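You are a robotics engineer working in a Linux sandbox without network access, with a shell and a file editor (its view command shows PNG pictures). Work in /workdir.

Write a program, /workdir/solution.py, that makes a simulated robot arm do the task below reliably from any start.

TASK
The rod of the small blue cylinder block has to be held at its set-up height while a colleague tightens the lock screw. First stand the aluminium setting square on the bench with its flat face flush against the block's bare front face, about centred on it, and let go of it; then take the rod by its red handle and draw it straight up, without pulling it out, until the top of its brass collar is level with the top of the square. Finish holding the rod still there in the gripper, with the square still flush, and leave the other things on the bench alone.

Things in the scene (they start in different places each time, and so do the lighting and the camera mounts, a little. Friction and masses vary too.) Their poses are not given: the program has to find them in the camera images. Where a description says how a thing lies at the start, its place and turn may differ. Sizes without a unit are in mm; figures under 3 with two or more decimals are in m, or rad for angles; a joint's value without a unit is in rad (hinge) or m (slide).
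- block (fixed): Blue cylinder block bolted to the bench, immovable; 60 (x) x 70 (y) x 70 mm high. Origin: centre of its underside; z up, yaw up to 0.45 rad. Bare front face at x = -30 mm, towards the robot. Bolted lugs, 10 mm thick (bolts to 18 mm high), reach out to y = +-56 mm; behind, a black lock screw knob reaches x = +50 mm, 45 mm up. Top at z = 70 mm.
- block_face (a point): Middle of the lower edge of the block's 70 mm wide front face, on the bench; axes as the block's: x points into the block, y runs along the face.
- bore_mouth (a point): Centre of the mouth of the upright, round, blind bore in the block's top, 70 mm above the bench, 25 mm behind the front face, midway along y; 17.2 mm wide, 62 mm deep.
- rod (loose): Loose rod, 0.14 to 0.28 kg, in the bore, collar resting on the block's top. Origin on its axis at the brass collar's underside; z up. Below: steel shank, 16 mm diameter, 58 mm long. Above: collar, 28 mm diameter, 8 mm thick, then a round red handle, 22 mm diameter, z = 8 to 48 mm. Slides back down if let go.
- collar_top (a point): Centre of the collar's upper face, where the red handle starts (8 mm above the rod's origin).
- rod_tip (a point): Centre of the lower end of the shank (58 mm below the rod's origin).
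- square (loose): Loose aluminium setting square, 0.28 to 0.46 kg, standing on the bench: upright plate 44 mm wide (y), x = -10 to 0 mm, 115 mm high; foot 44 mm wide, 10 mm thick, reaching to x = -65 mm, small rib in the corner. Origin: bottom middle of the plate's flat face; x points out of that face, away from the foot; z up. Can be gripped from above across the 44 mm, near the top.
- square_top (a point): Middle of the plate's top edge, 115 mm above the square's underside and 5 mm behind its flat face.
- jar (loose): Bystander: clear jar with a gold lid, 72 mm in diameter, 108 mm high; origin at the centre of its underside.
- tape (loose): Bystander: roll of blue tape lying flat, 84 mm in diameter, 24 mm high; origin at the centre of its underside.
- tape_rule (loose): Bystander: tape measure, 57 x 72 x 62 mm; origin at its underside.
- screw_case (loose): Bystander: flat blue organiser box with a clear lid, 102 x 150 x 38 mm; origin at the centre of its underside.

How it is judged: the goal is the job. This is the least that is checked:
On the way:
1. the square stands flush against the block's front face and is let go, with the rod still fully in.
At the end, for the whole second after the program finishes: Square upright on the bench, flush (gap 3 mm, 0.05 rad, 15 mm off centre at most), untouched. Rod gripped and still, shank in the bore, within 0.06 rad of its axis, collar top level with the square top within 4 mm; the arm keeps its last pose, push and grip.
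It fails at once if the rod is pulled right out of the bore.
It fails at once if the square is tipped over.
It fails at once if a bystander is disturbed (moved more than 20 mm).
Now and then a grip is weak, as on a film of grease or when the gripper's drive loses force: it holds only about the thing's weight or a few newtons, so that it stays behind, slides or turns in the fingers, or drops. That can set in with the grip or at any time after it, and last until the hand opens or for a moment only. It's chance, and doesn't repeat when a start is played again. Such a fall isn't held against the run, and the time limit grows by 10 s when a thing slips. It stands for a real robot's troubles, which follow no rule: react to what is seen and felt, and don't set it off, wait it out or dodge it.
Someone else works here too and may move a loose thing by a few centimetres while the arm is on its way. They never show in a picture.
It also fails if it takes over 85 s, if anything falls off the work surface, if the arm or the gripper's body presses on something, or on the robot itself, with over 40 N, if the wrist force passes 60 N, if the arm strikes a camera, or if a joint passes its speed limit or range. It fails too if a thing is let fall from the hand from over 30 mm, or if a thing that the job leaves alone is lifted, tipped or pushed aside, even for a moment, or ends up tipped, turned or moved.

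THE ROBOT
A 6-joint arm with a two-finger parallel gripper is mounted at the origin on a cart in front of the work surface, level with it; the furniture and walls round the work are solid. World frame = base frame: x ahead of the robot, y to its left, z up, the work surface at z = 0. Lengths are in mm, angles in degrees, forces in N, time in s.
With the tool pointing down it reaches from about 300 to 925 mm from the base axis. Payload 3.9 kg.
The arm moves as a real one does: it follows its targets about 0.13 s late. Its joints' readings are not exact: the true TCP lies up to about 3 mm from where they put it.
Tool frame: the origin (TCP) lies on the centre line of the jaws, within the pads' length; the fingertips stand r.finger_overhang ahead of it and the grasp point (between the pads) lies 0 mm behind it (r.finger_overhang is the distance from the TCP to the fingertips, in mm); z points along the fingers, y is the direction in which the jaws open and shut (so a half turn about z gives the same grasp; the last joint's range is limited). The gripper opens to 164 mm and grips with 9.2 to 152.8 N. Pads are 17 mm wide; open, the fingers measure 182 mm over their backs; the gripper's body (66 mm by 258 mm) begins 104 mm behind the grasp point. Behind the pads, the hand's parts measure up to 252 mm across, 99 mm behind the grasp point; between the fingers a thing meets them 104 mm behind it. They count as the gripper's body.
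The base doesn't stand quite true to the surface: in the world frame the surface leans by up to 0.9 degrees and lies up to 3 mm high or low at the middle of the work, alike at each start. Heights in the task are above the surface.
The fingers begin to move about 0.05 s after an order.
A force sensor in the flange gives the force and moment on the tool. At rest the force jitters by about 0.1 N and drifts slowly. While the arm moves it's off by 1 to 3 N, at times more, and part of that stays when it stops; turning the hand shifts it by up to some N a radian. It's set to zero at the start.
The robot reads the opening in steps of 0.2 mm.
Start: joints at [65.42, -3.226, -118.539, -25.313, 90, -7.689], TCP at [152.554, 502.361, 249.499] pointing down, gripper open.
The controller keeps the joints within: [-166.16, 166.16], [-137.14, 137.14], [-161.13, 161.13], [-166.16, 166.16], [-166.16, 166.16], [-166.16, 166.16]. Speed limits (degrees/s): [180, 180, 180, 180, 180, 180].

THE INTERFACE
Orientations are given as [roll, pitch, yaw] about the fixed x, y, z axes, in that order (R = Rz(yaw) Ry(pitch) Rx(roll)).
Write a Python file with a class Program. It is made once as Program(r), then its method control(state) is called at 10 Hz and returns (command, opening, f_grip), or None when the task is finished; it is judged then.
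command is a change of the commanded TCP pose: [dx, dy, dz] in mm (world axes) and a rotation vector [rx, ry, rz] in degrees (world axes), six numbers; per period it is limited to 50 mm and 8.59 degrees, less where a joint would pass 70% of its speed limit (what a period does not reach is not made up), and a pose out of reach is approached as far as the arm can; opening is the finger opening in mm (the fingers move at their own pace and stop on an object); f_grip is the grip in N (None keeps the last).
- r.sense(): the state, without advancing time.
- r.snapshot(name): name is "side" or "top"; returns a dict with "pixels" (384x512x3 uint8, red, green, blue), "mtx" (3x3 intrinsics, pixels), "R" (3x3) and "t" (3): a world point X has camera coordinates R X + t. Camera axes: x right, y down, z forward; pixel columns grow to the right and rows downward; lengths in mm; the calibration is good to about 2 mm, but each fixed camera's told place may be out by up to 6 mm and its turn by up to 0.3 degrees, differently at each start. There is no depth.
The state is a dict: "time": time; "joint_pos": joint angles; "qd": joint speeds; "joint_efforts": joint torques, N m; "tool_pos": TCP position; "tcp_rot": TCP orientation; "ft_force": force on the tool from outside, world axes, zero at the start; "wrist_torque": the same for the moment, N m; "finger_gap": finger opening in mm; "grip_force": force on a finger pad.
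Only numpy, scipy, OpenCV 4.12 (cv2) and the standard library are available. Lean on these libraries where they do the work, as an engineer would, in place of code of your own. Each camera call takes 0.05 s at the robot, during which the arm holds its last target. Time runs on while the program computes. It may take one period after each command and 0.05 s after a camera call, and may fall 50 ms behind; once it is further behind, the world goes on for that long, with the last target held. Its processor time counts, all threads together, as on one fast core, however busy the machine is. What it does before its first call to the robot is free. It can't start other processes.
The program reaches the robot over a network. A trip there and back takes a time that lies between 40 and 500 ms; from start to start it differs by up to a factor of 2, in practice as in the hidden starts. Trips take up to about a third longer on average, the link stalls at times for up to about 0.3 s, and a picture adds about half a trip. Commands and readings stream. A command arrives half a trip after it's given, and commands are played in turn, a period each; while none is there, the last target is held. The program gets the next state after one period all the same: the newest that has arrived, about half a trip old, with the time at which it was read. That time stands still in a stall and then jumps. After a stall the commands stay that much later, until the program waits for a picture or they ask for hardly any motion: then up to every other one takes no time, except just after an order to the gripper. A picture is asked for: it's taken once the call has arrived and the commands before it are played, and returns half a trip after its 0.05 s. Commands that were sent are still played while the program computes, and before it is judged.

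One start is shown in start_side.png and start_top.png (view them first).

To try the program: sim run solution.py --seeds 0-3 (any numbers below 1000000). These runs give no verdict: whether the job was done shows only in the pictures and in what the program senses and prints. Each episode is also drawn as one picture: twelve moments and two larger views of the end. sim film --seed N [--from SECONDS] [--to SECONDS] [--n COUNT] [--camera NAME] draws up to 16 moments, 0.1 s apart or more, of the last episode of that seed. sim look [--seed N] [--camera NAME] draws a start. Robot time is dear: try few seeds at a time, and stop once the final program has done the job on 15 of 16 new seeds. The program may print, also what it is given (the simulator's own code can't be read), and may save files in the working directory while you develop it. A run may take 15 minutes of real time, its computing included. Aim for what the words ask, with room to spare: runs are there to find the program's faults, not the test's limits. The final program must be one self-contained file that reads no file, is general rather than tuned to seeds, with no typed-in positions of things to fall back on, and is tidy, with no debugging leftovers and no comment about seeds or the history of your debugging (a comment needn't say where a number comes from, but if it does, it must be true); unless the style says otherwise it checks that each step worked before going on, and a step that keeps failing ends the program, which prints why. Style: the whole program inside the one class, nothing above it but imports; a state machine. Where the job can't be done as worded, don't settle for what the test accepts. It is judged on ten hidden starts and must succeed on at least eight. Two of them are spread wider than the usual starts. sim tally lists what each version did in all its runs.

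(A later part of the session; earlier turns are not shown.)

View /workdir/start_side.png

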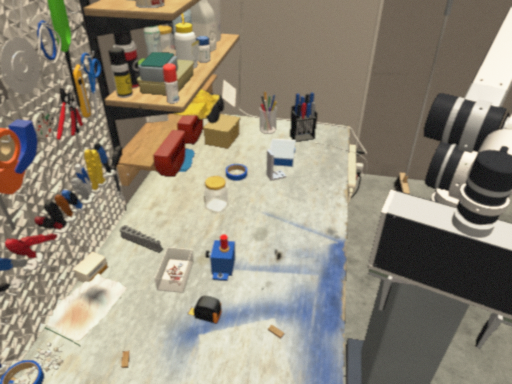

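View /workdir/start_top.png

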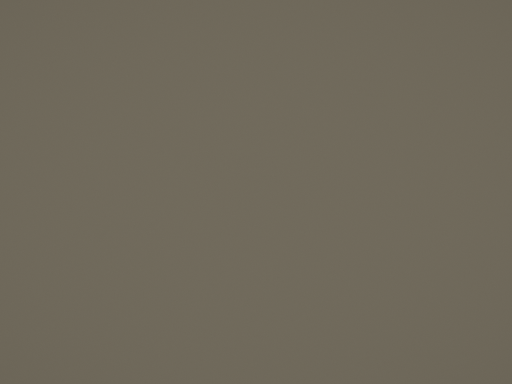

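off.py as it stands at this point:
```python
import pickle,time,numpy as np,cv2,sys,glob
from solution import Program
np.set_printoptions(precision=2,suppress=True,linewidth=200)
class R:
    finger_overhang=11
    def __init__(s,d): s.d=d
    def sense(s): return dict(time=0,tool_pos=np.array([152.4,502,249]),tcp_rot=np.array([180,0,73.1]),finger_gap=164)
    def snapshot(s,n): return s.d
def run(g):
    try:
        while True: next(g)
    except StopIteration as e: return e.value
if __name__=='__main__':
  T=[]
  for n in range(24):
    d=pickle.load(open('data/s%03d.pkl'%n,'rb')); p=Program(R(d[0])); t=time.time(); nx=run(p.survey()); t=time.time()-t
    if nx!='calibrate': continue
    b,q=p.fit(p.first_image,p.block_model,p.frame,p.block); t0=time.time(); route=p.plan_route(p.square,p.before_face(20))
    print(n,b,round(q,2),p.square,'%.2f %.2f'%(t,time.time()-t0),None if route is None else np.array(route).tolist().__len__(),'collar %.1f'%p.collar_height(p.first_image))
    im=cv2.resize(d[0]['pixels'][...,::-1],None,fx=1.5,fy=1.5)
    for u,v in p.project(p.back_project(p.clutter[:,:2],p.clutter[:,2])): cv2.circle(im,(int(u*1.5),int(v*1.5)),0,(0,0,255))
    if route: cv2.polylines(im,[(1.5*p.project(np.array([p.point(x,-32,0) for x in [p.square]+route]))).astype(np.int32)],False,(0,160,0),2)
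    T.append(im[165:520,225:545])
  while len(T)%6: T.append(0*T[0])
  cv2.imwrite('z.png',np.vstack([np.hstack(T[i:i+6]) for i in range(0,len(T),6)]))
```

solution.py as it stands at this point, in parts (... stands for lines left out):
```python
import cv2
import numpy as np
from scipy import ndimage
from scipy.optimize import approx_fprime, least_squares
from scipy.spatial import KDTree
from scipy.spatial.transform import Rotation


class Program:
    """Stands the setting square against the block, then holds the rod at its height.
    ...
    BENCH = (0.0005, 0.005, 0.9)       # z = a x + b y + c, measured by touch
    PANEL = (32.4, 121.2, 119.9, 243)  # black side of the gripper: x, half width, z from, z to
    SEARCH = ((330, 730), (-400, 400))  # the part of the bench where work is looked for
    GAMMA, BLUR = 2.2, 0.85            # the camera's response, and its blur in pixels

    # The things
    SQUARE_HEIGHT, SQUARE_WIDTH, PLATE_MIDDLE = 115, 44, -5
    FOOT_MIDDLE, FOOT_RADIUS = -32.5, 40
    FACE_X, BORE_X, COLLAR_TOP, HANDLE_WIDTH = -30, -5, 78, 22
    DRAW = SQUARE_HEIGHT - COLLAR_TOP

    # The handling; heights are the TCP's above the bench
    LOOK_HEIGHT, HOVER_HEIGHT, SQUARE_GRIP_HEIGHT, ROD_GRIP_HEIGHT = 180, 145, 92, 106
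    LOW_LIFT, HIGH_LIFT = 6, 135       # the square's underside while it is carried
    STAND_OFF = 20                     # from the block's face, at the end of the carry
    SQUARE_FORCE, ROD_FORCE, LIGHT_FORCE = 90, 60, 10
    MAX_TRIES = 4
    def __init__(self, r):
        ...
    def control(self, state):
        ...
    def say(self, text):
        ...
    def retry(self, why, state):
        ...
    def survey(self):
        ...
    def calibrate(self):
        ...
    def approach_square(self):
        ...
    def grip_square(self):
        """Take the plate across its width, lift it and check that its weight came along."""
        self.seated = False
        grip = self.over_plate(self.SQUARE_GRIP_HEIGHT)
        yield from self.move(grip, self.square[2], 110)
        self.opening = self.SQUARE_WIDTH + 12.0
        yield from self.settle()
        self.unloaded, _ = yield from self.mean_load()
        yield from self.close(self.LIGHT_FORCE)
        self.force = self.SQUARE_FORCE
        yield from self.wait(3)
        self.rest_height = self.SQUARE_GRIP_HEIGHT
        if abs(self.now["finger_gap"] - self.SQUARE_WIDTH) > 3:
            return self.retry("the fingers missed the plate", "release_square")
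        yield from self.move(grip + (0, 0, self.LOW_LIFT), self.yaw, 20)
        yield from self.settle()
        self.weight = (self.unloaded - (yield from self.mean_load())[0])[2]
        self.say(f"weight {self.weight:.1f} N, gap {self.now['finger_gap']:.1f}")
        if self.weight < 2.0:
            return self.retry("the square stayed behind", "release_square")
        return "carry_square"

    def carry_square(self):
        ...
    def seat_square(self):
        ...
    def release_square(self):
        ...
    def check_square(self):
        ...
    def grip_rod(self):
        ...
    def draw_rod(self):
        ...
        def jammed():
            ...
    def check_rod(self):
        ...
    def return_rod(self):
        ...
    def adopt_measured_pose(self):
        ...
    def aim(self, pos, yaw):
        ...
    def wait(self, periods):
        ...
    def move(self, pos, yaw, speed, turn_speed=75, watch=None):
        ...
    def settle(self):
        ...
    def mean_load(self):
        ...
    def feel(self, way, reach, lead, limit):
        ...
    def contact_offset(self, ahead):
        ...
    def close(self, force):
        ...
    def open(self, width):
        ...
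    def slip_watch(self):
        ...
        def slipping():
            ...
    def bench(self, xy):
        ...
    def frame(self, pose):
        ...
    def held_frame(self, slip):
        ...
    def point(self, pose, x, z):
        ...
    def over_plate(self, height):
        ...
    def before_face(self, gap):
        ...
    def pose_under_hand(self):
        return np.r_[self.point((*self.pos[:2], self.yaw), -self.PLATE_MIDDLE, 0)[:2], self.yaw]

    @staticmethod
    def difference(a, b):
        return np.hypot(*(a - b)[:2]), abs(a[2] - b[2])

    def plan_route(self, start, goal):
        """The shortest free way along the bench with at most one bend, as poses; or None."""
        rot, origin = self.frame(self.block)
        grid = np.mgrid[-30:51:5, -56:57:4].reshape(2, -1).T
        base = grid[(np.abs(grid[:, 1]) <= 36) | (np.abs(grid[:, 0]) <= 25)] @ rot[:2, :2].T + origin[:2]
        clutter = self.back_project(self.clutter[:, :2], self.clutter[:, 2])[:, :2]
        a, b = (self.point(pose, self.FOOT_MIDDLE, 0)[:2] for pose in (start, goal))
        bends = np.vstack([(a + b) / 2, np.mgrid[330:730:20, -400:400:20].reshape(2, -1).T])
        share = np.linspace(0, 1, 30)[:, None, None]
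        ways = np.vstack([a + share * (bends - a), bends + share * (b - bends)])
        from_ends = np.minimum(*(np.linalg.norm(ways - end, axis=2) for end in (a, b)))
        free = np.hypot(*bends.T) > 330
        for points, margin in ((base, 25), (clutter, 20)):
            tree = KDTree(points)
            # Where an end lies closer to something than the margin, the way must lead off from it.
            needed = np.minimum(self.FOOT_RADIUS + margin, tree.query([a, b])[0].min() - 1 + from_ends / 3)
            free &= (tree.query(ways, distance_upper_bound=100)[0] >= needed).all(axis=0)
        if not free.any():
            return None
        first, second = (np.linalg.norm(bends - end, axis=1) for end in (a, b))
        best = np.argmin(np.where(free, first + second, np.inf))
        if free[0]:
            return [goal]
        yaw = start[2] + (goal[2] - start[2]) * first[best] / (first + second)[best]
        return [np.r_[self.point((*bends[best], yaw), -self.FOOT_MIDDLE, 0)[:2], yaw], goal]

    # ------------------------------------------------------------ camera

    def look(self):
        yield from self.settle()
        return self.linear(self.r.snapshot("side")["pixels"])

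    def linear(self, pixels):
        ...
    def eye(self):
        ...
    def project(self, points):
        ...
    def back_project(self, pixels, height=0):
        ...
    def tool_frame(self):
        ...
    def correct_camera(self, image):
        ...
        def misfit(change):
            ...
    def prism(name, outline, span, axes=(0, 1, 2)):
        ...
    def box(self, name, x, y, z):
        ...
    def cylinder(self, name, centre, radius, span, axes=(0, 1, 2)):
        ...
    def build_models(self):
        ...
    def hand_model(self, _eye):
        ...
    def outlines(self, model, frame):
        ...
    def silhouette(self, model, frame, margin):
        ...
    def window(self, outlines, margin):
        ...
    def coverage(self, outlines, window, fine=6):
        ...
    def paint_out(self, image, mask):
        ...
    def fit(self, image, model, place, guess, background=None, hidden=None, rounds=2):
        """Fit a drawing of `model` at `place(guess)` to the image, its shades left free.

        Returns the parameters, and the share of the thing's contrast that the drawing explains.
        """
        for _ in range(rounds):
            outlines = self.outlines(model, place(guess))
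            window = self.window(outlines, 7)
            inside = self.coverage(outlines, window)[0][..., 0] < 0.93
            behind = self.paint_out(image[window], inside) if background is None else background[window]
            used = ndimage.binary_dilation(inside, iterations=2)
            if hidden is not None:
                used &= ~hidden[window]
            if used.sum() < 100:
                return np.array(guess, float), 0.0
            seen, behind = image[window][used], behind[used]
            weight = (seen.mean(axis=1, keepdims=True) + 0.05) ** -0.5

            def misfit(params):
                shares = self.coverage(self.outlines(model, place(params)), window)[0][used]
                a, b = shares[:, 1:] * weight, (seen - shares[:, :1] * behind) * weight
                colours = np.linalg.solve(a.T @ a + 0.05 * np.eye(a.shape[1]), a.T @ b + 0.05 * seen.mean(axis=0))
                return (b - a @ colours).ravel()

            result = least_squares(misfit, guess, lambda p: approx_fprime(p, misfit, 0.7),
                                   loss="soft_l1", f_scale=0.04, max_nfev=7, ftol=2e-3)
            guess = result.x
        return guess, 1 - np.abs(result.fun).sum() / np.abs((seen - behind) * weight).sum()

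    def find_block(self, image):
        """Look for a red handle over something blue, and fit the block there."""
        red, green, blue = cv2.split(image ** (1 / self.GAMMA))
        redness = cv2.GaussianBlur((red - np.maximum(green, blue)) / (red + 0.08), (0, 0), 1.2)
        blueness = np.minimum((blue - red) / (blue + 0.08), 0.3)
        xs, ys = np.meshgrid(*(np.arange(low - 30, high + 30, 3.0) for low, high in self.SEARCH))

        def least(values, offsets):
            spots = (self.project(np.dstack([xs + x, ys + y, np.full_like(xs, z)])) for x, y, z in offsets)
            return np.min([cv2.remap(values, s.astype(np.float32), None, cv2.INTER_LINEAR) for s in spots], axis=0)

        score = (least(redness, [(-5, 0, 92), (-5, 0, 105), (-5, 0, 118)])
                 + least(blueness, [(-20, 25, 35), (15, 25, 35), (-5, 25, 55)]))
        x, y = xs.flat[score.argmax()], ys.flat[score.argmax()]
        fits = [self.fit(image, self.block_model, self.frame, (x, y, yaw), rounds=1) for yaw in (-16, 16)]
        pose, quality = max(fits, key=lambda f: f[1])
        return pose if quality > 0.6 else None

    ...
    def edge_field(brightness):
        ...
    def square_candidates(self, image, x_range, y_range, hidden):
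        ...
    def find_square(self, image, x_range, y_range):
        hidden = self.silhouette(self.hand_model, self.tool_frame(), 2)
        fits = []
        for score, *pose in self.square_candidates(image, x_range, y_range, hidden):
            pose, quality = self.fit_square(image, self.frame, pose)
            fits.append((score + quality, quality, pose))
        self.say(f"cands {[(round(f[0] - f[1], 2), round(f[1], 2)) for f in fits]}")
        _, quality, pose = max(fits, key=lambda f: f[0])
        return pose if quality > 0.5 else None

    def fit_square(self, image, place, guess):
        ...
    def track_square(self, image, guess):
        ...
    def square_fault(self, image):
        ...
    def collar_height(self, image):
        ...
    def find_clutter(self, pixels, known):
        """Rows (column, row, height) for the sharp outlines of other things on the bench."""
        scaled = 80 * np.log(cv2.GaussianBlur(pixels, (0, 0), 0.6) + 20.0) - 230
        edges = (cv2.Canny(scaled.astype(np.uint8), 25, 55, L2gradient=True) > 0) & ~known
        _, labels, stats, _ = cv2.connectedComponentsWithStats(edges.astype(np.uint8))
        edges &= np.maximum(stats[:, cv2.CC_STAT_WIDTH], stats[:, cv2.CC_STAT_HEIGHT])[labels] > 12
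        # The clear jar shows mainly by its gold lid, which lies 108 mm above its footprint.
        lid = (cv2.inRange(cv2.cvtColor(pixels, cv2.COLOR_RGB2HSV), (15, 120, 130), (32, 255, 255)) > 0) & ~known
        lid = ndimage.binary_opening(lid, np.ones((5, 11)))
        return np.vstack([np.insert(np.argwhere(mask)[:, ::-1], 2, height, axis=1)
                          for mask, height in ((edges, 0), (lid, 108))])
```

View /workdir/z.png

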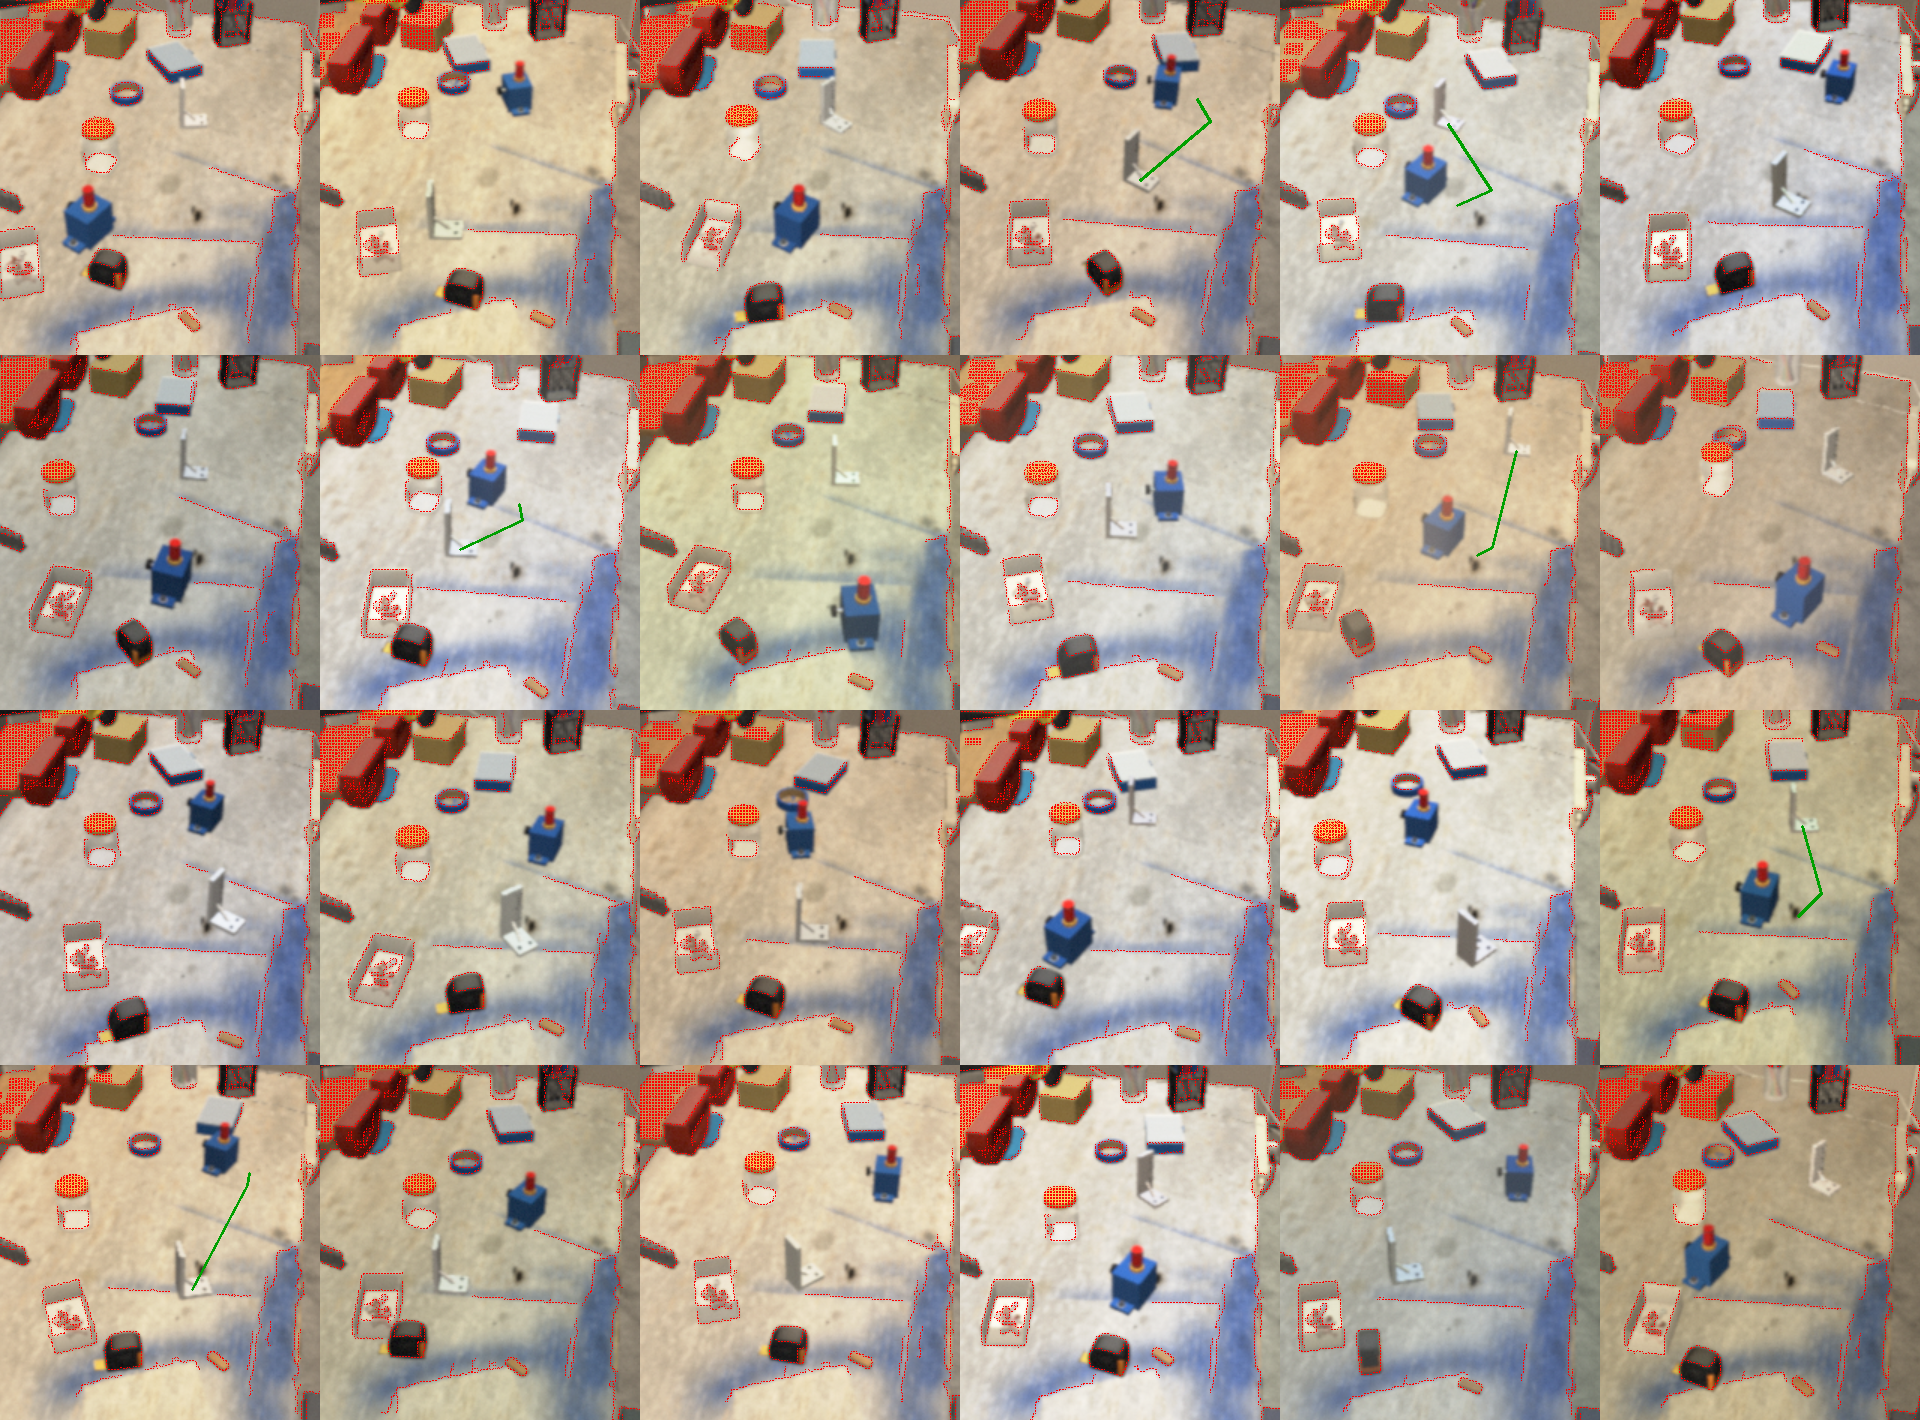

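```bash
cd /workdir; cat > t5.py <<'E'
from off import *
import io,contextlib
from multiprocessing import Pool
def one(n):
    d=pickle.load(open('data/s%03d.pkl'%n,'rb')); p=Program(R(d[0]))
    with contextlib.redirect_stdout(io.StringIO()): run(p.survey())
    rng=np.random.default_rng(0); out=[]
    for m,g in ((p.square_model,p.square),(p.block_model,p.block)):
        t=time.time();F=[p.fit(p.linear(d[k%3]['pixels']),m,p.frame,g+rng.uniform(-1,1,3)*[2,4,6]) for k in range(9)]
        P=np.array([f[0] for f in F]); out.append((g,np.median(P,0)-g,P.std(0),round(np.mean([f[1] for f in F]),2),round((time.time()-t)/9,2)))
    return out
with Pool(4) as P:
    for n,o in enumerate(P.map(one,range(24))): print(n,*o[0],'|',*o[1])
E
OMP_NUM_THREADS=1 python3 t5.py
```

```text
0 [ 562.06 -138.85   12.52] [0.08 0.88 0.94] [0.09 0.17 0.47] 0.83 0.07 | [672.14 245.64 -25.08] [-0.13 -0.05 -0.64] [0.06 0.07 0.22] 0.96 0.16
1 [635.98 239.69   8.49] [0.02 0.05 0.15] [0.05 0.36 0.54] 0.83 0.07 | [ 525.01 -220.58   22.1 ] [-0.1  -0.5   0.54] [0.03 0.08 0.08] 0.97 0.16
2 [ 576.56 -132.97  -31.03] [0.27 0.34 0.88] [0.14 0.29 0.47] 0.81 0.08 | [574.75 231.98 -20.71] [-0.09 -0.17 -1.08] [0.1  0.11 0.33] 0.96 0.16
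3 [561.03  75.54 -20.6 ] [-0.    0.12  0.13] [0.05 0.16 0.32] 0.92 0.07 | [ 533.99 -236.84    5.54] [-0.06 -0.28 -1.63] [0.04 0.04 0.19] 0.96 0.17
4 [ 642.27 -159.48  -13.45] [ 0.05 -0.01 -0.08] [0.05 0.44 0.56] 0.88 0.06 | [609.39  91.63 -21.32] [ 0.03 -0.04 -0.78] [0.07 0.12 0.28] 0.96 0.15
5 [531.57 156.33 -21.34] [0.01 0.03 0.12] [0.07 0.19 0.18] 0.91 0.07 | [ 432.83 -245.03  -11.03] [ 0.02 -0.2   0.2 ] [0.03 0.1  0.14] 0.96 0.15
6 [ 567.07 -112.36   12.75] [-0.13 -0.92 -2.09] [0.36 1.63 2.73] 0.78 0.07 | [520.48 235.92  -7.9 ] [0.04 0.28 0.54] [0.05 0.06 0.11] 0.96 0.19
7 [629.97 129.24  11.84] [-0.13  0.44  0.53] [0.5  1.55 2.25] 0.8 0.07 | [586.1  -71.81 -14.22] [ 0.02 -0.39 -0.25] [0.05 0.11 0.13] 0.97 0.17
8 [ 554.19 -107.41   10.26] [-0.02 -0.44 -0.19] [0.06 0.85 1.3 ] 0.85 0.07 | [443.46 313.85  14.14] [ 0.21  0.05 -0.13] [0.01 0.03 0.09] 0.95 0.19
9 [618.15  93.47  12.41] [0.02 0.96 1.56] [0.1  0.7  1.05] 0.82 0.06 | [508.13 -22.72  14.36] [-0.06  0.12 -0.4 ] [0.09 0.04 0.26] 0.96 0.13
10 [ 472.59 -274.98    0.08] [0.07 0.07 0.29] [0.11 1.08 1.91] 0.79 0.06 | [555.   106.5  -17.91] [-0.01  0.06 -0.28] [0.05 0.1  0.19] 0.95 0.17
11 [ 479.21 -193.83  -27.82] [-0.46 -0.97 -1.38] [0.12 0.35 0.52] 0.79 0.06 | [470.44 250.24 -24.38] [-0.17 -0.66 -0.75] [0.02 0.09 0.1 ] 0.94 0.2
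12 [477.11 120.65 -23.61] [-0.04 -0.06 -0.07] [0.04 0.22 0.29] 0.9 0.07 | [ 537.04 -201.74  -16.43] [-0.07 -0.05 -0.28] [0.05 0.08 0.25] 0.98 0.17
13 [516.57 173.99 -45.75] [-0.02 -0.19 -0.14] [0.08 0.14 0.32] 0.88 0.05 | [474.92 -97.69 -12.93] [ 0.06 -0.38  0.06] [0.02 0.08 0.08] 0.97 0.1
14 [571.12 203.33  12.8 ] [-0.1   0.07  0.12] [0.11 0.28 0.49] 0.84 0.04 | [623.11 -89.49  18.41] [ 0.12 -0.08  0.3 ] [0.07 0.07 0.19] 0.96 0.16
15 [ 615.27 -192.04    3.58] [-0.11  1.03  1.56] [0.19 1.34 1.89] 0.8 0.03 | [659.92 240.48 -22.63] [ 0.   -0.19 -1.39] [0.04 0.08 0.22] 0.96 0.14
16 [487.75 272.1   51.88] [ 0.25 -0.32 -0.52] [0.13 0.18 0.35] 0.93 0.05 | [640.65 -98.93  -8.14] [-0.05  0.22  0.25] [0.04 0.05 0.07] 0.96 0.1
17 [ 529.06 -132.59   12.94] [0.14 0.26 1.04] [0.15 0.8  1.58] 0.8 0.04 | [549.31 143.22  -7.46] [ 0.09 -0.44  0.12] [0.04 0.1  0.18] 0.97 0.1
18 [516.68 225.77  21.3 ] [0.01 0.04 0.04] [0.05 0.22 0.43] 0.87 0.06 | [ 485.83 -215.67  -20.66] [-0.1   0.03 -0.87] [0.03 0.11 0.18] 0.97 0.16
19 [643.59 215.73   7.76] [0.   0.27 0.29] [0.02 0.11 0.19] 0.85 0.07 | [500.74 -41.34 -21.95] [-0.09 -0.42 -0.69] [0.03 0.1  0.09] 0.97 0.17
20 [596.63 201.89  45.44] [-0.04 -0.09 -0.03] [0.07 0.18 0.25] 0.91 0.08 | [ 443.99 -147.75    0.8 ] [-0.03  0.12 -0.11] [0.03 0.05 0.13] 0.97 0.17
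21 [ 544.   -126.55  -38.2 ] [ 0.09 -0.08  0.06] [0.08 0.19 0.58] 0.91 0.06 | [515.27 205.46 -21.18] [-0.18 -0.01 -0.47] [0.09 0.08 0.26] 0.96 0.19
22 [638.96 179.34  23.97] [-0.05 -0.09 -0.09] [0.03 0.13 0.17] 0.82 0.07 | [ 418.46 -172.59    7.85] [ 0.05  0.34 -0.39] [0.04 0.08 0.14] 0.95 0.12
23 [ 476.44 -194.59  -25.42] [-1.34 -2.38 -3.97] [0.12 0.32 0.35] 0.76 0.04 | [646.36 163.4  -19.62] [-0.06 -0.39 -0.67] [0.08 0.14 0.25] 0.95 0.16
```

```bash
cd /workdir; python3 - <<'E'
t=open('solution.py').read()
t=t.replace("""            result = least_squares(misfit, guess, lambda p: approx_fprime(p, misfit, 0.7),
                                   loss="soft_l1", f_scale=0.04, max_nfev=7, ftol=2e-3)
""","""            def slopes(params):
                # Wide steps, since the drawing changes in jumps of a sixth of a pixel.
                return np.array([(misfit(params + step) - misfit(params - step)) / (2 * step.sum())
                                 for step in np.diag([0.8, 1.6, 2.0])]).T

            result = least_squares(misfit, guess, slopes, loss="soft_l1", f_scale=0.06, max_nfev=6, ftol=1e-3)
""").replace("approx_fprime, ","").replace("25, 55, L2","40, 90, L2").replace("fits.append((score + quality,","fits.append((2 * score + quality,").replace("(round(f[0] - f[1], 2), round(f[1], 2)) for f in fits]","np.round([(f[0] - f[1])/2,f[1]], 2).tolist() for f in fits]")
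t=t.replace("""        pose, quality = max(fits, key=lambda f: f[1])
""","""        pose, quality = self.fit(image, self.block_model, self.frame, max(fits, key=lambda f: f[1])[0], rounds=1)
""")
open('solution.py','w').write(t)
E
OMP_NUM_THREADS=1 python3 t5.py;OMP_NUM_THREADS=1 python3 off.py | grep -v cands
```

View /workdir/z.png

```text
0 [ 562.14 -138.01   13.3 ] [-0.01 -0.04 -0.1 ] [0.03 0.06 0.1 ] 0.83 0.07 | [672.12 245.48 -25.8 ] [-0.13  0.05  0.04] [0.06 0.06 0.11] 0.96 0.17
1 [635.9  239.61   8.13] [0.01 0.07 0.16] [0.04 0.15 0.27] 0.83 0.08 | [ 524.92 -221.2    22.66] [-0.06  0.09 -0.03] [0.06 0.11 0.2 ] 0.97 0.17
2 [ 576.6  -133.09  -31.03] [0.03 0.03 0.27] [0.15 0.14 0.28] 0.81 0.07 | [574.66 231.98 -21.43] [ 0.   -0.19 -0.24] [0.07 0.1  0.24] 0.96 0.21
3 [560.95  75.44 -20.8 ] [ 0.03  0.07 -0.02] [0.02 0.04 0.1 ] 0.92 0.05 | [ 533.89 -237.18    3.76] [-0.03  0.02 -0.1 ] [0.02 0.03 0.11] 0.96 0.12
4 [ 642.41 -159.85  -14.06] [-0.06  0.31  0.36] [0.03 0.08 0.22] 0.88 0.07 | [609.37  91.43 -21.97] [ 0.    0.03 -0.2 ] [0.04 0.02 0.13] 0.96 0.17
5 [531.53 156.23 -21.39] [-0.02  0.06 -0.02] [0.04 0.08 0.08] 0.91 0.08 | [ 432.81 -245.08  -11.15] [ 0.01 -0.13  0.15] [0.03 0.07 0.09] 0.96 0.19
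6 [ 567.25 -116.94    4.75] [-0.04 -0.25 -0.36] [0.03 0.1  0.22] 0.85 0.05 | [520.48 236.18  -7.43] [0.01 0.02 0.03] [0.04 0.02 0.12] 0.96 0.16
7 [629.72 128.41  10.66] [-0.01  0.03 -0.01] [0.04 0.09 0.16] 0.84 0.08 | [586.17 -72.07 -14.65] [-0.04 -0.33  0.03] [0.04 0.03 0.1 ] 0.97 0.21
8 [ 553.96 -108.59    8.68] [ 0.03 -0.19  0.14] [0.06 0.2  0.25] 0.86 0.04 | [443.64 313.88  14.03] [ 0.01  0.03 -0.05] [0.01 0.03 0.05] 0.95 0.16
9 [618.2   93.16  12.25] [ 0.04 -0.04 -0.  ] [0.05 0.1  0.19] 0.83 0.08 | [508.   -22.67  13.77] [-0.02 -0.04  0.  ] [0.04 0.05 0.16] 0.96 0.19
10 [ 472.55 -275.4    -0.73] [0.04 0.08 0.14] [0.04 1.08 1.87] 0.8 0.07 | [555.   106.41 -18.18] [-0.01  0.01 -0.05] [0.04 0.04 0.06] 0.95 0.21
11 [ 478.78 -194.9   -29.27] [-0.11 -0.13 -0.18] [0.08 0.15 0.24] 0.79 0.07 | [470.32 249.73 -24.8 ] [-0.07 -0.11 -0.43] [0.01 0.04 0.08] 0.94 0.24
12 [477.   120.51 -23.74] [0.05 0.01 0.07] [0.03 0.04 0.04] 0.9 0.1 | [ 536.96 -201.89  -16.97] [ 0.01  0.03 -0.01] [0.03 0.06 0.15] 0.98 0.17
13 [516.4  173.67 -46.15] [-0.05 -0.03 -0.03] [0.05 0.08 0.17] 0.88 0.05 | [474.93 -98.06 -12.9 ] [ 0.04 -0.02  0.04] [0.02 0.08 0.07] 0.97 0.14
14 [570.82 202.68  11.71] [-0.01 -0.04 -0.07] [0.02 0.08 0.1 ] 0.84 0.09 | [623.13 -89.54  18.42] [ 0.08 -0.01  0.17] [0.08 0.07 0.16] 0.96 0.23
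15 [ 615.09 -191.6     4.53] [0.08 0.21 0.21] [0.07 0.23 0.31] 0.81 0.05 | [659.89 240.25 -24.09] [-0.04  0.03 -0.11] [0.05 0.08 0.22] 0.96 0.16
16 [488.07 271.84  51.24] [-0.12 -0.06 -0.1 ] [0.12 0.12 0.22] 0.93 0.06 | [640.58 -98.7   -8.19] [ 0.03 -0.05  0.07] [0.02 0.03 0.07] 0.96 0.13
17 [ 529.04 -132.58   13.23] [-0.02  0.27  0.53] [0.07 0.21 0.39] 0.8 0.05 | [549.38 142.74  -7.38] [ 0.01 -0.03 -0.01] [0.03 0.08 0.14] 0.97 0.14
18 [516.67 225.78  21.26] [0.01 0.01 0.05] [0.03 0.11 0.27] 0.87 0.09 | [ 485.68 -215.55  -21.18] [ 0.01 -0.18 -0.7 ] [0.02 0.08 0.06] 0.97 0.18
19 [643.53 215.77   7.66] [0.03 0.18 0.21] [0.02 0.11 0.14] 0.85 0.08 | [500.63 -41.86 -22.82] [ 0.01 -0.04 -0.02] [0.04 0.1  0.12] 0.97 0.18
20 [596.59 201.77  45.2 ] [ 0.   -0.04  0.05] [0.03 0.1  0.12] 0.91 0.06 | [ 443.92 -147.62    0.57] [ 0.    0.06 -0.07] [0.03 0.05 0.11] 0.97 0.14
21 [ 544.04 -126.91  -38.33] [-0.01  0.05  0.08] [0.06 0.1  0.16] 0.91 0.07 | [515.12 205.42 -21.63] [-0.06 -0.   -0.17] [0.08 0.07 0.25] 0.96 0.15
22 [638.93 179.29  23.72] [-0.04 -0.02  0.01] [0.08 0.11 0.23] 0.82 0.09 | [ 418.5  -172.33    7.48] [ 0.01  0.01 -0.06] [0.02 0.03 0.06] 0.95 0.21
23 [ 474.59 -197.91  -30.82] [0.09 0.25 0.43] [0.14 0.35 0.38] 0.77 0.06 | [646.35 162.84 -20.19] [-0.01 -0.03 -0.11] [0.13 0.11 0.23] 0.95 0.24
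0 [672.12 245.48 -25.8 ] 0.96 [ 562.14 -138.01   13.3 ] 1.83 0.03 2 collar 81.0
1 [ 524.92 -221.2    22.66] 0.97 [635.9  239.61   8.13] 1.71 0.04 2 collar 81.0
2 [574.68 231.84 -21.6 ] 0.96 [ 576.6  -133.09  -31.03] 1.64 0.04 2 collar 80.3
3 [ 533.88 -237.15    3.76] 0.96 [560.95  75.44 -20.8 ] 1.82 0.05 2 collar 82.2
4 [609.37  91.43 -21.97] 0.96 [ 642.41 -159.85  -14.06] 1.89 0.04 2 collar 81.2
5 [ 432.81 -245.08  -11.15] 0.96 [531.53 156.23 -21.39] 1.74 0.05 None collar 82.2
6 [520.49 236.23  -7.38] 0.96 [ 567.25 -116.94    4.75] 1.83 0.04 2 collar 81.8
7 [586.17 -72.07 -14.65] 0.97 [629.72 128.41  10.66] 2.83 0.06 2 collar 81.5
8 [443.67 313.9   14.01] 0.95 [ 553.96 -108.59    8.68] 2.99 0.08 2 collar 82.7
9 [507.99 -22.68  13.76] 0.96 [618.2   93.16  12.25] 1.91 0.04 None collar 81.4
10 [555.   106.41 -18.18] 0.95 [ 472.55 -275.4    -0.73] 1.69 0.05 2 collar 81.1
11 [470.24 249.65 -25.26] 0.94 [ 478.78 -194.9   -29.27] 2.61 0.05 2 collar 80.2
12 [ 536.96 -201.89  -16.97] 0.98 [477.   120.51 -23.74] 2.21 0.07 1 collar 81.3
13 [474.93 -98.06 -12.9 ] 0.97 [516.4  173.67 -46.15] 2.34 0.05 2 collar 82.0
14 [623.13 -89.54  18.42] 0.95 [570.82 202.68  11.71] 1.93 0.03 2 collar 81.4
15 [659.87 240.28 -24.16] 0.96 [ 615.09 -191.6     4.53] 1.94 0.06 2 collar 82.1
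16 [640.58 -98.7   -8.18] 0.96 [488.07 271.84  51.24] 2.54 0.05 1 collar 81.2
17 [549.38 142.74  -7.38] 0.97 [ 529.04 -132.58   13.23] 2.13 0.03 2 collar 81.4
18 [ 485.68 -215.55  -21.18] 0.96 [516.67 225.78  21.26] 1.60 0.04 2 collar 81.8
19 [500.63 -41.88 -22.83] 0.97 [643.53 215.77   7.66] 1.85 0.06 2 collar 80.8
20 [ 443.92 -147.62    0.57] 0.97 [596.59 201.77  45.2 ] 2.61 0.05 None collar 81.5
21 [515.12 205.42 -21.63] 0.96 [ 544.04 -126.91  -38.33] 2.31 0.04 2 collar 81.4
22 [ 418.5  -172.33    7.47] 0.95 [638.93 179.29  23.72] 1.59 0.03 None collar 80.9
23 [646.35 162.84 -20.24] 0.95 [ 474.59 -197.91  -30.82] 1.60 0.03 2 collar 80.5
```

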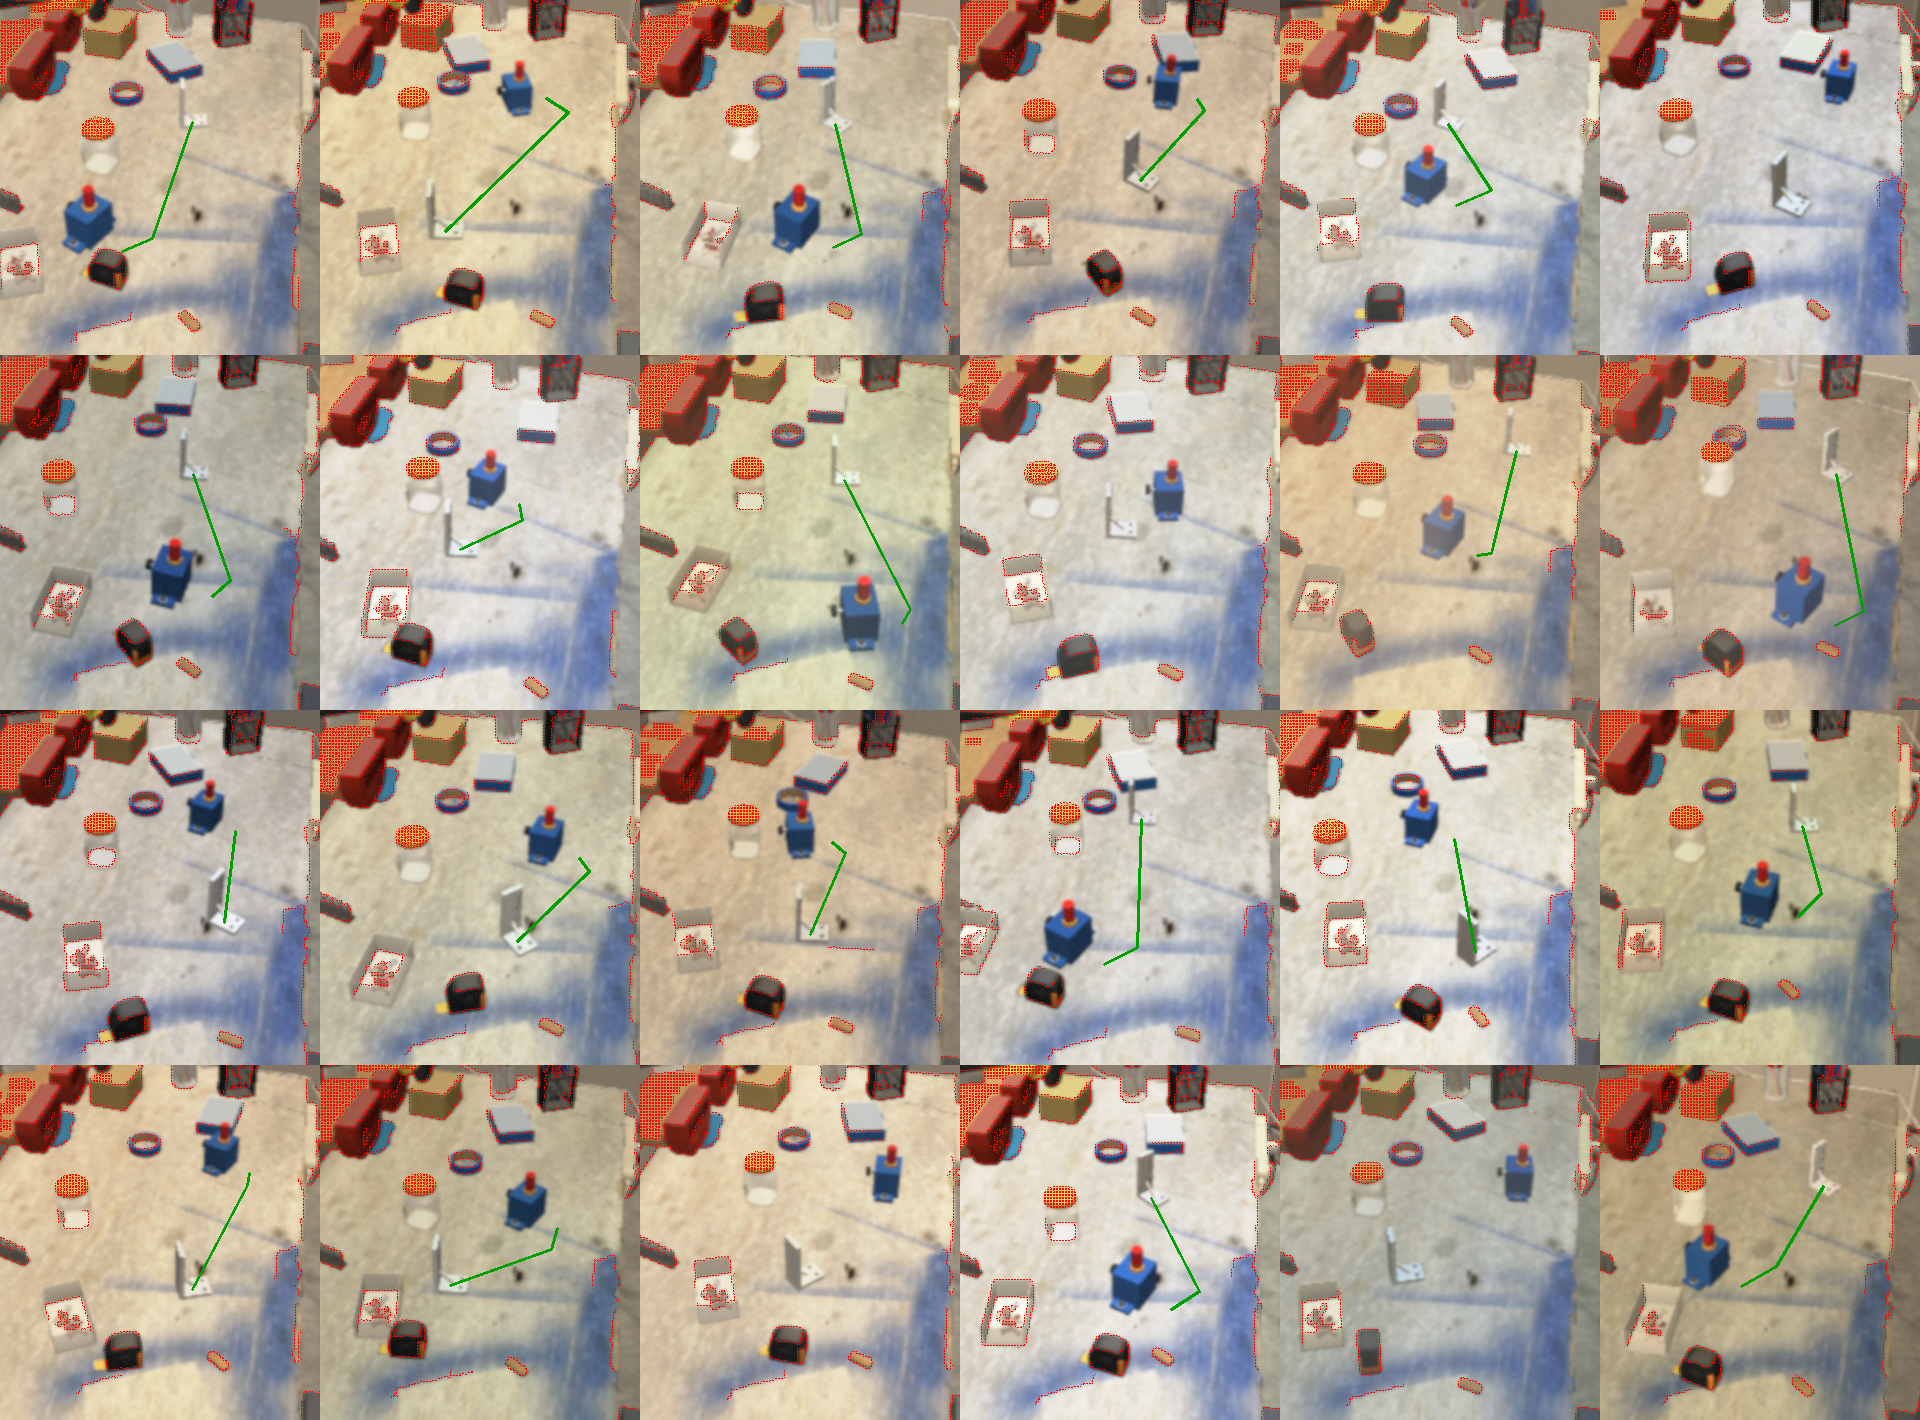

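```bash
cd /workdir; python3 - <<'E'
t=open('solution.py').read()
a=t.index("    def plan_route"); b=t.index("    # ------------------------------------------------------------ camera")
t=t[:a]+'''    def plan_route(self, start, goal):
        """The shortest free way along the bench with at most one bend, as poses; or None."""
        rot, origin = self.frame(self.block)
        grid = np.mgrid[-30:51:5, -56:57:3.5].reshape(2, -1).T
        base = grid[(np.abs(grid[:, 1]) <= 35) | (np.abs(grid[:, 0]) <= 25)] @ rot[:2, :2].T + origin[:2]
        clutter = self.back_project(self.clutter[:, :2], self.clutter[:, 2])[:, :2]
        clutter = clutter[clutter[:, 0] > self.SEARCH[0][0]]  # nearer lies only the bench's edge

        bends = np.vstack([(start + goal)[:2] / 2, np.mgrid[350:730:15, -400:400:20].reshape(2, -1).T])
        first, second = (np.linalg.norm(bends - end[:2], axis=1) for end in (start, goal))
        bends = np.c_[bends, start[2] + (goal[2] - start[2]) * first / (first + second)]
        ways = np.vstack([np.linspace(start, bends, 25), np.linspace(bends, goal, 25)])
        from_ends = np.minimum(*(np.linalg.norm((ways - end)[..., :2], axis=2) for end in (start, goal)))
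        heading = np.dstack([np.cos(np.radians(ways[..., 2])), np.sin(np.radians(ways[..., 2]))])
        free = np.ones(len(bends), bool)
        for points, margin in ((base, 10), (clutter, 20)):
            tree, wanted = KDTree(points), self.FOOT_RADIUS + margin
            room = np.minimum(*(tree.query(ways[..., :2] + x * heading, distance_upper_bound=wanted)[0]
                                for x in self.FOOT_CENTRES))
            # Where an end lies within the margin, the way must lead off from what is near.
            free &= (room >= np.minimum(wanted, room[[0, -1], 0].min() - 1 + from_ends / 5)).all(axis=0)
        if free[0]:
            return [goal]
        return [bends[free][np.argmin((first + second)[free])], goal] if free.any() else None

'''+t[b:]
t=t.replace("    FOOT_MIDDLE, FOOT_RADIUS = -32.5, 40\n","    FOOT_CENTRES, FOOT_RADIUS = (-16, -49), 28  # two discs that cover the square's foot\n")
t=t.replace("        self.rest_height = self.SQUARE_GRIP_HEIGHT\n","")
open('solution.py','w').write(t)
E
OMP_NUM_THREADS=1 python3 off.py | grep -v cands | awk '{print $1,$(NF-3),$(NF-2)}' | tr '\n' ';'
cat > dbgtail.py <<'E'

_Base = Program
class Program(_Base):
    def __init__(self, r):
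        self._log=[]; self._shots=[]; me=self
        class W:
            finger_overhang=r.finger_overhang
            def sense(s): return r.sense()
            def snapshot(s,n):
                d=r.snapshot(n); me._shots.append((me.name,me.now,d)); return d
        super().__init__(W())
    def control(self, st):
        import pickle
        out=super().control(st)
        self._log.append((self.name,st,self.pos.copy(),self.yaw,self.opening,self.force))
        if out is None or len(self._log)%40==0:
            d=self._shots[0][2]; key='%d'%(abs((d['R'].T@d['t'])[0])*1000)
            if out is None or len(self._log)==40: print('log',key)
            keep={k:v for k,v in self.__dict__.items() if k in('block','square','cam_rot','cam_shift','mtx','unloaded','weight')}
            pickle.dump((self._log,self._shots,keep),open('logs/%s.pkl'%key,'wb'))
        return out
E
mkdir -p logs; cat > go.sh <<'E'
cat solution.py dbgtail.py > dbg.py; sim run dbg.py --seeds $1
E
sh go.sh 1-2
```

```text
0 0.08 2;1 0.08 2;2 0.06 2;3 0.07 2;4 0.07 2;5 0.08 2;6 0.09 2;7 0.08 2;8 0.09 2;9 0.11 2;10 0.08 2;11 0.09 2;12 0.05 1;13 0.09 2;14 0.06 2;15 0.05 2;16 0.07 1;17 0.06 2;18 0.05 1;19 0.06 2;20 0.06 2;21 0.06 2;22 0.08 None;23 0.05 2;seed 1: ran (41.18 s, 1.36 s of it while the program computed)
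  peaks (forces smoothed over 0.04 s; joint_speed as a share of its limit): {'wrist_N': 7.73, 'joint_speed': 0.34}
  printed:
      0.0 s survey: cands [[0.65, 0.83], [0.49, 0.4], [0.41, 0.6], [0.41, 0.56]]
      3.9 s calibrate: camera [ 0.01 -0.04  0.05  1.03  0.83 -7.27]
      3.9 s calibrate: track [0.  0.4 0.9] q 0.75
      3.9 s calibrate: block at [ 525.4 -221.7   22.6], square at [635.9 237.5   9. ]
    log 392820
      6.1 s approach_square: track [ 0.3 -1.2 -2.1] q 0.77
     10.6 s grip_square: weight 4.3 N, gap 43.4
     17.0 s carry_square: in hand -0.6 -1.7 0.1 q 0.83
     21.1 s seat_square: touch after 2.32
     22.6 s seat_square: hinged 1.02
     30.8 s release_square: down at 3.11
     33.5 s check_square: track [-2.7  2.6  1.8] q 0.81
     33.5 s check_square: the square is flush: gap 1.5 mm, -3.5 mm off centre, skew 1.8 deg
     36.3 s grip_rod: push -0.3 gap 21.7 off 0.00
     38.6 s check_rod: track [-2.8  3.1  2.2] q 0.81
     38.6 s check_rod: the square is flush: gap 1.4 mm, -3.9 mm off centre, skew 2.2 deg
     39.4 s check_rod: collar top seen at 116.0 and 116.3 mm
     39.4 s done: done: the rod is held level with the square
    log 392820
seed 2: ran (44.63 s, 1.88 s of it while the program computed)
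  peaks (forces smoothed over 0.04 s; joint_speed as a share of its limit): {'wrist_N': 9.92, 'joint_speed': 0.36}; upsets: ['square was moved 19 mm at 4.4 s']
  printed:
      0.0 s survey: cands [[0.56, 0.81], [0.5, 0.44], [0.47, 0.51], [0.45, 0.45]]
      5.0 s calibrate: camera [-0.31 -0.18 -0.08 -3.15  2.63 -0.63]
      5.0 s calibrate: track [16.5 -9.4 -1.6] q 0.74
      5.0 s calibrate: cands [[0.57, 0.75], [0.45, 0.19], [0.35, 0.09], [0.34, 0.36]]
      5.0 s calibrate: block at [570.6 218.3 -22. ], square at [ 588.3 -161.4  -32.1]
    log 397897
      8.5 s approach_square: track [ 0. -0. -0.] q 0.76
     13.5 s grip_square: weight 3.2 N, gap 43.2
     19.3 s carry_square: in hand -0.3 1.1 -1.2 q 0.74
     22.5 s seat_square: touch after 0.23
     23.5 s seat_square: hinged 0.17
     31.6 s release_square: down at 3.37
     34.8 s check_square: track [-1.1  0.6  2.2] q 0.78
     34.8 s check_square: the square is flush: gap 1.2 mm, -0.2 mm off centre, skew 2.2 deg
     38.4 s grip_rod: push 1.9 gap 21.7 off 0.00
     41.6 s check_rod: track [-1.   0.4  1.8] q 0.73
     41.6 s check_rod: the square is flush: gap 1.1 mm, -0.0 mm off centre, skew 1.8 deg
     42.6 s check_rod: collar top seen at 115.5 and 115.5 mm
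     42.6 s done: done: the rod is held level with the square
    log 397897
seed 1 drawn, picture: /workdir/pics/film_33_1.png
seed 2 drawn, picture: /workdir/pics/film_33_2.png
2 run
```

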